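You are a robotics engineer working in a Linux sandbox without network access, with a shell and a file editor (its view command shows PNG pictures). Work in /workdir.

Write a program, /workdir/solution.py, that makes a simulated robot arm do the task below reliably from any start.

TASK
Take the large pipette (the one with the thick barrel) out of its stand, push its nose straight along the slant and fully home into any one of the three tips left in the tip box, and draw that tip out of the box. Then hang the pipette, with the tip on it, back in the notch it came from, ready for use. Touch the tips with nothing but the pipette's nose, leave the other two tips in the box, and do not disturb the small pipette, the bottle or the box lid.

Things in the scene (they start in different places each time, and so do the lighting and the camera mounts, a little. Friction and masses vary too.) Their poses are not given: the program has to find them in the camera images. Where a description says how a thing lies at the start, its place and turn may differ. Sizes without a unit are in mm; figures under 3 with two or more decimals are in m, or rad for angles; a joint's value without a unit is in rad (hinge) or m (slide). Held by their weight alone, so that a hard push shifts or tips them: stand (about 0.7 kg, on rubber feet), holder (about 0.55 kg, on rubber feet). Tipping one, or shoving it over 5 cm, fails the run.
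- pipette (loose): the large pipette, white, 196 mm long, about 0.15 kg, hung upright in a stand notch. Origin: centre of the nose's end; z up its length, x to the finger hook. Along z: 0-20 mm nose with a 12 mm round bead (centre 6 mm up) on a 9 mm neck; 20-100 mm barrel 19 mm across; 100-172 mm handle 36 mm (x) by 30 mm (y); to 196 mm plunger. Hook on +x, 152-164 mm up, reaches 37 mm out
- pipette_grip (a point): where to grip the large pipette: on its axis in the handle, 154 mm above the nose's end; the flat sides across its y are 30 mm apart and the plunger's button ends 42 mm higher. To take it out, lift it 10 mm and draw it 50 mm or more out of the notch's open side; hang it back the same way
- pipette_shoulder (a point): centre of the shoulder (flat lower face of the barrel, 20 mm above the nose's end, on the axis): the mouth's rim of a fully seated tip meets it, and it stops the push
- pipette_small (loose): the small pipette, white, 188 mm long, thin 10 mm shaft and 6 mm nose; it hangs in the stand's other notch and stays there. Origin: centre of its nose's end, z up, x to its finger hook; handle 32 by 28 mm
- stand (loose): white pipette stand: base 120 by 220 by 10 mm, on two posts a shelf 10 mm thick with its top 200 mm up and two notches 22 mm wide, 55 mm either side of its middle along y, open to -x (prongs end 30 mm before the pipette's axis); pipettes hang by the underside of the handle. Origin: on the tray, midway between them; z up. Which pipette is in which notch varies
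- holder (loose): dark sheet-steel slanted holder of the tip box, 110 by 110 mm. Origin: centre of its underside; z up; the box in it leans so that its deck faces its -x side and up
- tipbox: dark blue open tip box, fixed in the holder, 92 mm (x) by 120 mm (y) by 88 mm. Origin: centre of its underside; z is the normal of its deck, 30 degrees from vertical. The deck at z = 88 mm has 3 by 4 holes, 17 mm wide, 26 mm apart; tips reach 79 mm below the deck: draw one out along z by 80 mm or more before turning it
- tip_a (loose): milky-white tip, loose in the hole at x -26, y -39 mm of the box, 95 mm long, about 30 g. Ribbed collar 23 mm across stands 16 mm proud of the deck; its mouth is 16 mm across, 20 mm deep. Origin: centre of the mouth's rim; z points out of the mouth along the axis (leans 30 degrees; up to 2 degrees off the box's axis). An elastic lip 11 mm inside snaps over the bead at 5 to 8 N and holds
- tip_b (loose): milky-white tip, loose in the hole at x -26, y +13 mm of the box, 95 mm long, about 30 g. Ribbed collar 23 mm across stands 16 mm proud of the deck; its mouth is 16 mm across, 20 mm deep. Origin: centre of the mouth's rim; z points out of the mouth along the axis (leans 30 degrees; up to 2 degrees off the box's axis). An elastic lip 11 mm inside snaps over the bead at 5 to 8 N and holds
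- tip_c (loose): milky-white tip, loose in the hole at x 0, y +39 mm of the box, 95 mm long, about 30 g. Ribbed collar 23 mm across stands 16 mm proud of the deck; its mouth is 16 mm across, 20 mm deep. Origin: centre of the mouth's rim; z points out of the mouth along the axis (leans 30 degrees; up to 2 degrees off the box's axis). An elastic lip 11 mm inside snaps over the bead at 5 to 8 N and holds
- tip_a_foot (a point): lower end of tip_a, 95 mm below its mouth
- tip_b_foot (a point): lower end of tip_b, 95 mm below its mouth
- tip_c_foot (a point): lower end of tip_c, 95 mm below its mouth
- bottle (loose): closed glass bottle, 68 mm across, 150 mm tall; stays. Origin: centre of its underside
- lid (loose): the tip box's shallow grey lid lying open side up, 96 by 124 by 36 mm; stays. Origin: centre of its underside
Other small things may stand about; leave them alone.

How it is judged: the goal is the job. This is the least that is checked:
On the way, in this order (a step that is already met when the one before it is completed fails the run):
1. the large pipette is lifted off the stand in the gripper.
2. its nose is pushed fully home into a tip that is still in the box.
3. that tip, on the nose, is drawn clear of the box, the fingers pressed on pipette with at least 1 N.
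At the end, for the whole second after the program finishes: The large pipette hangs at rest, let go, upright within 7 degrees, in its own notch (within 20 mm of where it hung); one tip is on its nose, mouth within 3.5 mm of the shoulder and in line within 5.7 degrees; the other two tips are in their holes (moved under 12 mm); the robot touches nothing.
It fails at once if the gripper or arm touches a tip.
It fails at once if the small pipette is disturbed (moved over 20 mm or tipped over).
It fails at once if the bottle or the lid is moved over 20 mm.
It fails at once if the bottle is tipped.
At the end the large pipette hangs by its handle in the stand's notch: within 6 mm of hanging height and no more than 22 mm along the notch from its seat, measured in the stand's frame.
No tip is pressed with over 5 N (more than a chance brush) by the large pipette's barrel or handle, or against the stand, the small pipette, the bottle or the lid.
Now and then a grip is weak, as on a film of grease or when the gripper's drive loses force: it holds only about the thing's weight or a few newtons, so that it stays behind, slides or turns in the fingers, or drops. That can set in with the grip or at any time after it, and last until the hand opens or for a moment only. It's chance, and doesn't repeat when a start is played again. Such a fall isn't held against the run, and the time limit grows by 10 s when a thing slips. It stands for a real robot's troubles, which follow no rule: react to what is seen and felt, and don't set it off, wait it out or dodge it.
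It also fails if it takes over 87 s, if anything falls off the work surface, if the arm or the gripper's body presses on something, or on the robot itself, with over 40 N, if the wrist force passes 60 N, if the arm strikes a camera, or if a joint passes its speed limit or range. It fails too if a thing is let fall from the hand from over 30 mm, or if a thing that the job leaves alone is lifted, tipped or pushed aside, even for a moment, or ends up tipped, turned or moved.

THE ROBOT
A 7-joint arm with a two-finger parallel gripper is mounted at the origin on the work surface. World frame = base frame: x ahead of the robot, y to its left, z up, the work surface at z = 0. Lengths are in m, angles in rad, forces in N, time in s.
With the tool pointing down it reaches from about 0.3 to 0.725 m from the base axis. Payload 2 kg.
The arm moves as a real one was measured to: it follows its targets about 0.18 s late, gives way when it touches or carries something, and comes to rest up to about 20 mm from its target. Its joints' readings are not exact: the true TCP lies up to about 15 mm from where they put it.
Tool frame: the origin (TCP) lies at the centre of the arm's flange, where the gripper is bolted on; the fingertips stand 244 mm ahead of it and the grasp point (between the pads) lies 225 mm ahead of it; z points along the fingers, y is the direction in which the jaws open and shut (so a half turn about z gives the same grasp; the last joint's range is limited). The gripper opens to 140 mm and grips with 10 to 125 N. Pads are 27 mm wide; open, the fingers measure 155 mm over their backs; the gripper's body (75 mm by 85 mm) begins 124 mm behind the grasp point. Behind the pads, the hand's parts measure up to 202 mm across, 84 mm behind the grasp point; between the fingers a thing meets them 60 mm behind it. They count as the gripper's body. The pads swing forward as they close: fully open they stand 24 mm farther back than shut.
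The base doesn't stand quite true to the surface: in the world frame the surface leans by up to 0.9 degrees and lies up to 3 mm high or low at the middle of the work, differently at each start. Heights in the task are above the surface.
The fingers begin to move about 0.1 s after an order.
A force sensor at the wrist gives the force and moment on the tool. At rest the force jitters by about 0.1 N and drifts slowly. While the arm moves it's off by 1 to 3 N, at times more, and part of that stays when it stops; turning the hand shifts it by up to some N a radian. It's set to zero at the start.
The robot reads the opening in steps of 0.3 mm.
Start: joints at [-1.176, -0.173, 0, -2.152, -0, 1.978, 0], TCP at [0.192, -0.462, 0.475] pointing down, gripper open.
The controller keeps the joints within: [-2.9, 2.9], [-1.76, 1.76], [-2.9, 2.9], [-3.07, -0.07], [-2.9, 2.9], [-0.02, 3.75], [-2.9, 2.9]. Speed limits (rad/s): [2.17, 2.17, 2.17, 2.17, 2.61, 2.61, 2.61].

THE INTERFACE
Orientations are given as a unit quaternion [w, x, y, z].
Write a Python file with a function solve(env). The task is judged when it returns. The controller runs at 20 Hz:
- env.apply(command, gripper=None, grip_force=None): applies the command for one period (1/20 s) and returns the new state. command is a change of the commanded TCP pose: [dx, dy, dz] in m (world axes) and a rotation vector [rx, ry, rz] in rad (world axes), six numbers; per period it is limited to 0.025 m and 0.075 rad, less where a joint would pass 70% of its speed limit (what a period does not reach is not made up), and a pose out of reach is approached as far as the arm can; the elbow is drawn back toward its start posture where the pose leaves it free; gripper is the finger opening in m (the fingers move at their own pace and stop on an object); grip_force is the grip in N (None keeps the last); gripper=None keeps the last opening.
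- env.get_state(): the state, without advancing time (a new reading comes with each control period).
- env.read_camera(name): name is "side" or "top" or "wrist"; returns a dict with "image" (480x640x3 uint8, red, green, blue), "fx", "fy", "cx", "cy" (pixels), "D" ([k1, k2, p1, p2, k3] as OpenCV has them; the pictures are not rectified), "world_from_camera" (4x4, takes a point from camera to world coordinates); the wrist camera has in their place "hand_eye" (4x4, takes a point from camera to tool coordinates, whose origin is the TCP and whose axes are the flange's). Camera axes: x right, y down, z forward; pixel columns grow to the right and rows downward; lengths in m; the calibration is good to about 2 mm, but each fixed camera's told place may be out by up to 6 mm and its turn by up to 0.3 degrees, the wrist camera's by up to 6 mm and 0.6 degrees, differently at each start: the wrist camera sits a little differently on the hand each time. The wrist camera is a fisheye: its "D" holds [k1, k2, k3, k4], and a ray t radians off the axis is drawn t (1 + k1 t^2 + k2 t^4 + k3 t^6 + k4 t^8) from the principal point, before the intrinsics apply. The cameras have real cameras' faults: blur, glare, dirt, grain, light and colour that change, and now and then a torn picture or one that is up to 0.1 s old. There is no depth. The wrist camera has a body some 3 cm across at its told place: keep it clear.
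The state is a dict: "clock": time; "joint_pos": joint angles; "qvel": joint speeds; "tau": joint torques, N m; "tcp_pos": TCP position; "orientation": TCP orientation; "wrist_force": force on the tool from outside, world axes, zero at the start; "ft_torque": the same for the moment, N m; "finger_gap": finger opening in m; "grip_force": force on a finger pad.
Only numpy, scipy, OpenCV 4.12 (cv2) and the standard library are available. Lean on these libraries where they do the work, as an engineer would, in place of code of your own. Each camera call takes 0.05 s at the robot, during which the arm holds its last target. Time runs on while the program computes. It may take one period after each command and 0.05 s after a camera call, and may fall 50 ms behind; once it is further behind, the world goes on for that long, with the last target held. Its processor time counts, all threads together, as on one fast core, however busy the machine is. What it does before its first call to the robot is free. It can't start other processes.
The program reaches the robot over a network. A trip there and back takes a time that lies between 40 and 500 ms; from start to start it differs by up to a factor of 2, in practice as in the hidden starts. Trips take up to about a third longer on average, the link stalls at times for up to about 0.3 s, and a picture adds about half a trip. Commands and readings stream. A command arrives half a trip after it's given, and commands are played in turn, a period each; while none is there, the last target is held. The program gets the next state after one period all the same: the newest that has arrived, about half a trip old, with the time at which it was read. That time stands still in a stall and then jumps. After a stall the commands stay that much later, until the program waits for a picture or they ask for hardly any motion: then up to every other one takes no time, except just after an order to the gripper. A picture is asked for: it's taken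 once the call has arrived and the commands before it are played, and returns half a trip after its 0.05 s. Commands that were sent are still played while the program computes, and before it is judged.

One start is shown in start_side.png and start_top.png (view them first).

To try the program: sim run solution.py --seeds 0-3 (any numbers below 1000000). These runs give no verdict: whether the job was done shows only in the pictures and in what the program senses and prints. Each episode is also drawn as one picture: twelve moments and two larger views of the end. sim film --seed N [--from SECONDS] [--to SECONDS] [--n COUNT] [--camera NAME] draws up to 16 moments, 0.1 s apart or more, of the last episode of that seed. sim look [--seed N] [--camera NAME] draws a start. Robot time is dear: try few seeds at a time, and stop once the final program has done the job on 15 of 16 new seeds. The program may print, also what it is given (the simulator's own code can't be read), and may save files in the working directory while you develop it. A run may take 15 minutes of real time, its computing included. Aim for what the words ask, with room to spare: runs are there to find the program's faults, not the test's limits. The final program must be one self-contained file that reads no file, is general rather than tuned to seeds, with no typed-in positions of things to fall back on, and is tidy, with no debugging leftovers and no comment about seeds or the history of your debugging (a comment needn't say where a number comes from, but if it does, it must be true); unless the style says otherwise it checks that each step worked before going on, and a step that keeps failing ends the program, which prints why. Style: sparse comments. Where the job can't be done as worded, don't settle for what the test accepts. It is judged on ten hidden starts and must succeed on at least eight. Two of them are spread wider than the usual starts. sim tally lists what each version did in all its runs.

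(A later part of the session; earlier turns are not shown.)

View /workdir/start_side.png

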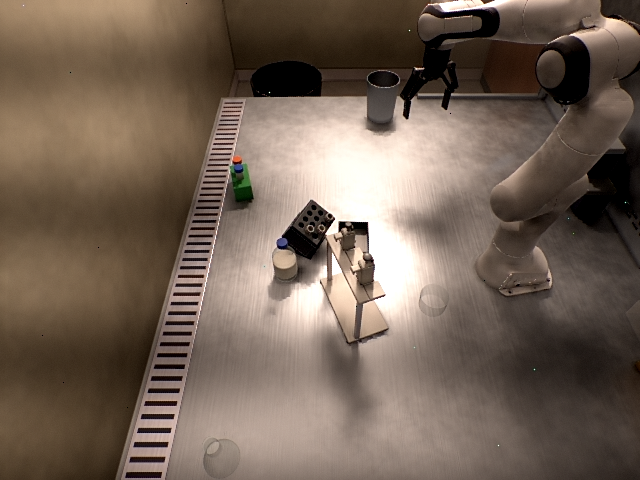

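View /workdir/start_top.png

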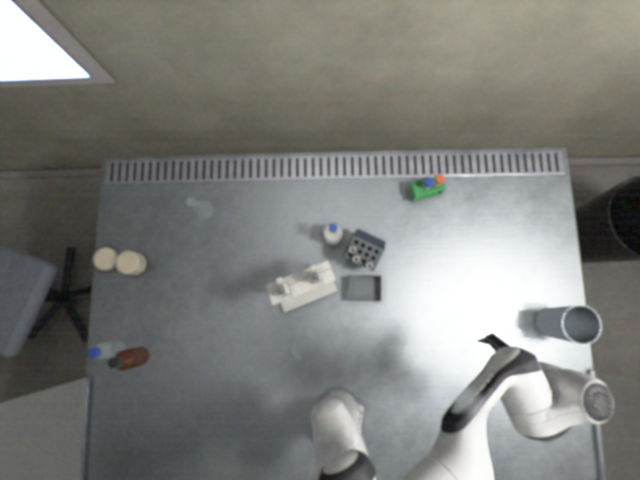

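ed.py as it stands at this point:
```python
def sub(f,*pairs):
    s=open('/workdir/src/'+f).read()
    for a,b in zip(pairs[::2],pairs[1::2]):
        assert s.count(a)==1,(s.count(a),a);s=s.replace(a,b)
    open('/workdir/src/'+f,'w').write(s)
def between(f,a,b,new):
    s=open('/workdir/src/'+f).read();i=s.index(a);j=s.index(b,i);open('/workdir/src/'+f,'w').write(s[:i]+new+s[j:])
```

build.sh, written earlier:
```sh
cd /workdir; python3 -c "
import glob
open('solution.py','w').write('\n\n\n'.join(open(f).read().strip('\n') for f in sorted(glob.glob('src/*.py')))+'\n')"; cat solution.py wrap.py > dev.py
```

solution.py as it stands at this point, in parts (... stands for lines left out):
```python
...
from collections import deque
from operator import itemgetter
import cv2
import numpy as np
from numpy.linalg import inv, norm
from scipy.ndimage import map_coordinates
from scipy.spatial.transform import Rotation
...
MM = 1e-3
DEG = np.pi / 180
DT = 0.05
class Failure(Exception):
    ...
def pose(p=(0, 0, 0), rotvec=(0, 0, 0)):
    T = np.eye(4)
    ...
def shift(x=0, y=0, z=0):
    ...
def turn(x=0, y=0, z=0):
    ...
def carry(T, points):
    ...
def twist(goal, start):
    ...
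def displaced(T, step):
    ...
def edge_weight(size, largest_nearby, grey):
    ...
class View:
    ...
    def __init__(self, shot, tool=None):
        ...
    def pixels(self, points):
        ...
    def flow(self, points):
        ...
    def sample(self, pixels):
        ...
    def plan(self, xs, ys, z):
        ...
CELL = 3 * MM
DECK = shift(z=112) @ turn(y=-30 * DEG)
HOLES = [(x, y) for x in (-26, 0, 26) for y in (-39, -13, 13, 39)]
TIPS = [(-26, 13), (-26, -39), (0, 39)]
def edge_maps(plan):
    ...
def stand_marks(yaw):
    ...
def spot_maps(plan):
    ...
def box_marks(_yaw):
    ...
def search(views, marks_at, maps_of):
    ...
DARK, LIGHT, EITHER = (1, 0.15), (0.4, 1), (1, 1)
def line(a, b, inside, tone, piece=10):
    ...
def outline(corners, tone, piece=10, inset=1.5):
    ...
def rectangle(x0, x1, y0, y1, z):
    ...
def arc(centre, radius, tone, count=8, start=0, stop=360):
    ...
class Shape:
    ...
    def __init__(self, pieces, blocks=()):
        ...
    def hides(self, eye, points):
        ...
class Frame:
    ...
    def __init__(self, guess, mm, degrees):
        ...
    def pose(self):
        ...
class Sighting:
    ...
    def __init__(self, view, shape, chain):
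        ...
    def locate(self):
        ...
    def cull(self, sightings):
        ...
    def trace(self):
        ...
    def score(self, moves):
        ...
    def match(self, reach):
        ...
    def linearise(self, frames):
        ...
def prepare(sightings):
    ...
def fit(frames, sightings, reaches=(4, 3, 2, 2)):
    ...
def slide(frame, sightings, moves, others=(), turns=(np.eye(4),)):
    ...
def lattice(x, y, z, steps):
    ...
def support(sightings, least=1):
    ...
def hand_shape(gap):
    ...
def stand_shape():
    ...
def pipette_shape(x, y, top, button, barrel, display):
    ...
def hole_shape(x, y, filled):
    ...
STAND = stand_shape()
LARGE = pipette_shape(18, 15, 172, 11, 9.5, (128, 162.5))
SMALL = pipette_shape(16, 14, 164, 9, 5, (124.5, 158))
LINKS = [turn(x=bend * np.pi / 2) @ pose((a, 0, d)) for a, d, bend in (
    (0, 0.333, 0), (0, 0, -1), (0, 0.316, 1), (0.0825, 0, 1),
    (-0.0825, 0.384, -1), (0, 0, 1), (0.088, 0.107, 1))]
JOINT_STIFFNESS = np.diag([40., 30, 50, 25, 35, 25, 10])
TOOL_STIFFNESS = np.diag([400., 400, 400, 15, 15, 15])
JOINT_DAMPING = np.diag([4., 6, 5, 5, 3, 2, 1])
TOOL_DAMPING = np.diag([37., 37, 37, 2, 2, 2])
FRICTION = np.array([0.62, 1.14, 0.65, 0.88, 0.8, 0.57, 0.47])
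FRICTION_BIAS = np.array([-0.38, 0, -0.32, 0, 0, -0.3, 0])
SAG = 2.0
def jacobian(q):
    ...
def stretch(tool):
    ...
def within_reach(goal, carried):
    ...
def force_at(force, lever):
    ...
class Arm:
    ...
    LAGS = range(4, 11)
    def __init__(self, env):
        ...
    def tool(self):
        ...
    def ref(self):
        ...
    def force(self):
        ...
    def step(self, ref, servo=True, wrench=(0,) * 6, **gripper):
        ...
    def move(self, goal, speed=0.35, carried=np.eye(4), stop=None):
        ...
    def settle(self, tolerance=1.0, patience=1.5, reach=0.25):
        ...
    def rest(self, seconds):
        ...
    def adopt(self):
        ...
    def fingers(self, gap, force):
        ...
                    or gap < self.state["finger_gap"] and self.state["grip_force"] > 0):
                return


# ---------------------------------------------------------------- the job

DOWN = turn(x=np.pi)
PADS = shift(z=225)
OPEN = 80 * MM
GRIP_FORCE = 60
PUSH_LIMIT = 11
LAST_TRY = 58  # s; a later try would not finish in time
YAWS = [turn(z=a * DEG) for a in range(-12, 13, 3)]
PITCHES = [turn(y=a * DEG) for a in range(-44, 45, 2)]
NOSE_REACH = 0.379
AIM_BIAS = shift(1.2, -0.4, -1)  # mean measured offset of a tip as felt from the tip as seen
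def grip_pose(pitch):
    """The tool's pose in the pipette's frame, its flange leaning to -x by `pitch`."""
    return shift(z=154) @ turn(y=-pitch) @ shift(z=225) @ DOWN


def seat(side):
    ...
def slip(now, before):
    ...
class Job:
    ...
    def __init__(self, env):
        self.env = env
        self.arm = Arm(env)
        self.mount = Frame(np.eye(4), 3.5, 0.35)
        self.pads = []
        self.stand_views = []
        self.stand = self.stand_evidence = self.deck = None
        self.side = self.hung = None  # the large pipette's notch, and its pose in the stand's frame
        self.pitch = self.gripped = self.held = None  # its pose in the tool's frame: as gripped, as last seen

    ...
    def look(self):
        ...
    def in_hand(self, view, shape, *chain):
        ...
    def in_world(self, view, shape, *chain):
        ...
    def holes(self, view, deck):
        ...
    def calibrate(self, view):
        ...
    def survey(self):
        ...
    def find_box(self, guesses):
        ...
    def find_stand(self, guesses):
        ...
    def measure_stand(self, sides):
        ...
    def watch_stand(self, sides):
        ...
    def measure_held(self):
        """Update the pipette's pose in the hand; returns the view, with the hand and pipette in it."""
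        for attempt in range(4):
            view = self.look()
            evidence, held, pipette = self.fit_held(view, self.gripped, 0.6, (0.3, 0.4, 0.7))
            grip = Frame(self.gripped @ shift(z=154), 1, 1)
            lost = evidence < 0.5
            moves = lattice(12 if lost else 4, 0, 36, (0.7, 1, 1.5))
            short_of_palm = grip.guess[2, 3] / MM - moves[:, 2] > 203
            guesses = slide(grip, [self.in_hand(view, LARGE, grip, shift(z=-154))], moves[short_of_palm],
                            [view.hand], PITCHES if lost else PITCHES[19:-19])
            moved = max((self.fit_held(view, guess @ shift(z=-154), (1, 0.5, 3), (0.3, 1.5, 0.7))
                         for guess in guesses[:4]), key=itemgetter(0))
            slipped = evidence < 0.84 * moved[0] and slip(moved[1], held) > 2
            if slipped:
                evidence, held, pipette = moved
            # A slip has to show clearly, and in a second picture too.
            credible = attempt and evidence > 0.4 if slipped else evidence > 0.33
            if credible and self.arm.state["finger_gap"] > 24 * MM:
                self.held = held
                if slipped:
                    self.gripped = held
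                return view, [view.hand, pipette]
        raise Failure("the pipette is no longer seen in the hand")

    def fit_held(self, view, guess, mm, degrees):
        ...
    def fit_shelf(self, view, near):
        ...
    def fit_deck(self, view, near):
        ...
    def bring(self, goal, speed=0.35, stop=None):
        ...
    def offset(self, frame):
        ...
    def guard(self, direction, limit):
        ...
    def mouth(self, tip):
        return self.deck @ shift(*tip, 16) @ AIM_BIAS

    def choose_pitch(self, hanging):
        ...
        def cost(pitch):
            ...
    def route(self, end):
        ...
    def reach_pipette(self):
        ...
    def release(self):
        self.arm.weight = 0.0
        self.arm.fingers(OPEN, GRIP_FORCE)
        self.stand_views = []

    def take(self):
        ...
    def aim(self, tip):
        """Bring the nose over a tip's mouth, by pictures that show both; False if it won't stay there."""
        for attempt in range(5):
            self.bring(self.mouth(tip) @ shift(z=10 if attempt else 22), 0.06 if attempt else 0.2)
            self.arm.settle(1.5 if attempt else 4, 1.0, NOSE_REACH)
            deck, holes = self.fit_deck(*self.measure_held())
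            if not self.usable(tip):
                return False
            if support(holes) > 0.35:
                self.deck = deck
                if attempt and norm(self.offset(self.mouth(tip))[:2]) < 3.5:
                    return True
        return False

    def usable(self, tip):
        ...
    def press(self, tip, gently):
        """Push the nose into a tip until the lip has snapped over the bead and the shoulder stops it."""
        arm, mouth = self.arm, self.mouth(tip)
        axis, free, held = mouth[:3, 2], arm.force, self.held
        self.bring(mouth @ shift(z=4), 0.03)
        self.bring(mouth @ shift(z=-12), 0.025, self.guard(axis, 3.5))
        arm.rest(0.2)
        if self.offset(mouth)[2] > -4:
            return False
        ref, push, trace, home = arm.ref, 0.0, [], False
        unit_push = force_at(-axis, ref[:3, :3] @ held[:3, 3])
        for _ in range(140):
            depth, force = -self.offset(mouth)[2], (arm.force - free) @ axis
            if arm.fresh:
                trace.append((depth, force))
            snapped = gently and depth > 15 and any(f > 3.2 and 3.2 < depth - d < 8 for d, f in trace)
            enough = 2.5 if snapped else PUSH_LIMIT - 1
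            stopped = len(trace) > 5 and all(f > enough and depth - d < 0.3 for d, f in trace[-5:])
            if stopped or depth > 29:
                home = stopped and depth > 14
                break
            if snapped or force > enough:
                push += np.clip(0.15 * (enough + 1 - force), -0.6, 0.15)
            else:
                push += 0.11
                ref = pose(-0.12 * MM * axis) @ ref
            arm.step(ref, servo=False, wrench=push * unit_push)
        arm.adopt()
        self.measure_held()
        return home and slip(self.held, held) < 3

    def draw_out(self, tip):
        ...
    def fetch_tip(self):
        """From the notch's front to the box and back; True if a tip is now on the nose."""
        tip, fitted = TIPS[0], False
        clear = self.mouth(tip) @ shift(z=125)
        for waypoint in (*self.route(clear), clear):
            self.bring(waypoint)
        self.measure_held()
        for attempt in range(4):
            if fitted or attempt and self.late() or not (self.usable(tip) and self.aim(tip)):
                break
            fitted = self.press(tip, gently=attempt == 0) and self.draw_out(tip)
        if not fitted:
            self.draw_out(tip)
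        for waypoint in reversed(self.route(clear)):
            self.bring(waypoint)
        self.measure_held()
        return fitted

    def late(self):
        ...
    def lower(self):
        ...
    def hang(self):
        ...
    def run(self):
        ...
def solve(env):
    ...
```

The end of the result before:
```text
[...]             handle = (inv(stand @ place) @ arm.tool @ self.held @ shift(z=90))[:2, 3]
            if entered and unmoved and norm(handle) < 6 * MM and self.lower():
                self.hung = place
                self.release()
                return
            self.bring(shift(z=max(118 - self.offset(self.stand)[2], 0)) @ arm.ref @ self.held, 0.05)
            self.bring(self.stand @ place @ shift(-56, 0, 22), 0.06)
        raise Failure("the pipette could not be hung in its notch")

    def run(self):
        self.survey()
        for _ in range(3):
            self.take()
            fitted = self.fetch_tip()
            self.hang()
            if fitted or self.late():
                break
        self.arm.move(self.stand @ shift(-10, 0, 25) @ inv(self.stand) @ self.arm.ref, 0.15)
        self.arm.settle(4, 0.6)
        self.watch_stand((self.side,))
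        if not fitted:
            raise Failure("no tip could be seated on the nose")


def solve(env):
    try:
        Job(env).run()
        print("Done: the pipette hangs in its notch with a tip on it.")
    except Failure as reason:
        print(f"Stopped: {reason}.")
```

```bash
cd /workdir; python3 - <<'E'
from ed import *
sub('f_job.py','''            self.bring(self.mouth(tip) @ shift(z=10 if attempt else 22), 0.06 if attempt else 0.2)
            self.arm.settle(1.5 if attempt else 4, 1.0, NOSE_REACH)
''','''            height, speed, tolerance = (10, 0.06, 1.5) if attempt else (22, 0.2, 4)
            self.bring(self.mouth(tip) @ shift(z=height), speed, self.guard(self.deck[:3, 2], 6))
            self.arm.settle(tolerance, 1.0, NOSE_REACH)
''','''        if self.offset(mouth)[2] > -4:
''','''        if self.offset(mouth)[2] > -4:
            self.rim_hits += 1
''','''        return self.deck @ shift(*tip, 16) @ AIM_BIAS
''','''        # The nose's place is least certain along x, so that is where to try after meeting the rim.
        return self.deck @ shift(*tip, 16) @ AIM_BIAS @ shift(x=(0, 4, -4)[self.rim_hits % 3])
''','        self.stand_views = []\n        self.stand =','        self.stand_views = []\n        self.rim_hits = 0\n        self.stand =',
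'tip, fitted = TIPS[0], False','tip, pressed, fitted = TIPS[0], False, False',
'''            fitted = self.press(tip, gently=attempt == 0) and self.draw_out(tip)
        if not fitted:
            self.draw_out(tip)
''','''            fitted = self.press(tip, gently=not pressed) and self.draw_out(tip)
            pressed = True
        if not fitted:
            fitted = self.draw_out(tip) and pressed
''','if fitted or attempt and self.late() or not','if fitted or (attempt and self.late()) or not',
'credible = attempt and evidence > 0.4 if','credible = (attempt > 0 and evidence > 0.4) if',
'''return shift(z=154) @ turn(y=-pitch) @ shift(z=225) @ DOWN''','return shift(z=154) @ turn(y=-pitch) @ PADS @ DOWN')
s=open('src/f_job.py').read().replace('shift(z=154)','GRIP').replace('shift(z=-154)','inv(GRIP)').replace('PADS = shift(z=225)\n','PADS = shift(z=225)  # in the tool\'s frame\nGRIP = shift(z=154)  # in the pipette\'s frame\n');open('src/f_job.py','w').write(s)
E
sh build.sh; python3 replay.py 20 | tail -1 | cut -c1-200; sim run solution.py --seeds 100-107 | sed 's/(forces smoothed.*limit)//' | grep -v printed:
```

```text
20 [(66, -0.4, ''), (64, -0.3, ''), (69, -0.4, ''), (67, -0.2, ''), (69, -0.1, ''), (65, -0.2, ''), (68, -0.2, ''), (63, -0.1, ''), (67, -0.1, '')] deck 0.85 [ 8.8 71.3 79.9] lip [2.7 1. ] home -22.6 
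seed 100: ran (51.37 s, 1.52 s of it while the program computed)
  peaks : {'wrist_N': 4.47, 'joint_speed': 0.55}
    Done: the pipette hangs in its notch with a tip on it.
seed 101: ran (49.84 s, 1.43 s of it while the program computed)
  peaks : {'wrist_N': 4.95, 'joint_speed': 0.36}
    Done: the pipette hangs in its notch with a tip on it.
seed 102: ran (53.57 s, 1.52 s of it while the program computed)
  peaks : {'wrist_N': 3.66, 'joint_speed': 0.39}
    Done: the pipette hangs in its notch with a tip on it.
seed 103: ran (54.16 s, 1.47 s of it while the program computed)
  peaks : {'wrist_N': 4.05, 'joint_speed': 0.52}
    Done: the pipette hangs in its notch with a tip on it.
seed 104: ran (50.25 s, 1.45 s of it while the program computed)
  peaks : {'wrist_N': 4.75, 'joint_speed': 0.39}
    Done: the pipette hangs in its notch with a tip on it.
seed 105: ran (48.58 s, 1.56 s of it while the program computed)
  peaks : {'wrist_N': 3.39, 'joint_speed': 0.45}
    Done: the pipette hangs in its notch with a tip on it.
seed 106: ran (54.28 s, 1.75 s of it while the program computed)
  peaks : {'wrist_N': 5.18, 'joint_speed': 0.52}
    Done: the pipette hangs in its notch with a tip on it.
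seed 107: ran (47.45 s, 1.34 s of it while the program computed)
  peaks : {'wrist_N': 3.94, 'joint_speed': 0.46}
    Done: the pipette hangs in its notch with a tip on it.
seed 100 drawn, picture: /workdir/pics/film_73_100.png
seed 101 drawn, picture: /workdir/pics/film_73_101.png
seed 102 drawn, picture: /workdir/pics/film_73_102.png
seed 103 drawn, picture: /workdir/pics/film_73_103.png
seed 104 drawn, picture: /workdir/pics/film_73_104.png
seed 105 drawn, picture: /workdir/pics/film_73_105.png
seed 106 drawn, picture: /workdir/pics/film_73_106.png
seed 107 drawn, picture: /workdir/pics/film_73_107.png
8 run
```

```bash
cd /workdir; sim run solution.py --seeds 108-115 | sed 's/(forces smoothed.*limit)//' | grep -v 'printed:\|drawn'; cat > ends.py <<'E'
import cv2,glob,numpy as np
for n,rg in enumerate((range(100,108),range(108,116))):
    I=[]
    for s in rg:
        im=cv2.imread(glob.glob(f'pics/film_*_{s}.png')[0]);r=lambda a,w:cv2.resize(a,(w,400),interpolation=cv2.INTER_CUBIC)
        t=np.hstack([r(im[75:225,100:190],240),r(im[525:675,1000:1090],240),r(im[810:970,140:380],500)]);cv2.putText(t,str(s),(4,20),0,.7,(0,255,255),2);I.append(t)
    cv2.imwrite(f'e{n}.jpg',np.vstack([np.hstack(I[k:k+2]) for k in range(0,8,2)]))
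E
python3 ends.py
```

View /workdir/e0.jpg

View /workdir/e1.jpg

```text
seed 108: ran (46.52 s, 1.43 s of it while the program computed)
  peaks : {'wrist_N': 3.95, 'joint_speed': 0.5}
    Done: the pipette hangs in its notch with a tip on it.
seed 109: ran (52.41 s, 1.39 s of it while the program computed)
  peaks : {'wrist_N': 5.23, 'joint_speed': 0.39}
    Done: the pipette hangs in its notch with a tip on it.
seed 110: ran (49.89 s, 1.56 s of it while the program computed)
  peaks : {'wrist_N': 4.7, 'joint_speed': 0.41}
    Done: the pipette hangs in its notch with a tip on it.
seed 111: ran (48.06 s, 1.37 s of it while the program computed)
  peaks : {'wrist_N': 3.81, 'joint_speed': 0.41}
    Done: the pipette hangs in its notch with a tip on it.
seed 112: ran (52.54 s, 1.55 s of it while the program computed)
  peaks : {'wrist_N': 6.22, 'joint_speed': 0.44}
    Done: the pipette hangs in its notch with a tip on it.
seed 113: ran (50.24 s, 1.34 s of it while the program computed)
  peaks : {'wrist_N': 4.86, 'joint_speed': 0.34}
    Done: the pipette hangs in its notch with a tip on it.
seed 114: ran (51.43 s, 1.35 s of it while the program computed)
  peaks : {'wrist_N': 5.49, 'joint_speed': 0.41}
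    Done: the pipette hangs in its notch with a tip on it.
seed 115: ran (47.61 s, 1.4 s of it while the program computed)
  peaks : {'wrist_N': 3.37, 'joint_speed': 0.36}
    Done: the pipette hangs in its notch with a tip on it.
8 run
```

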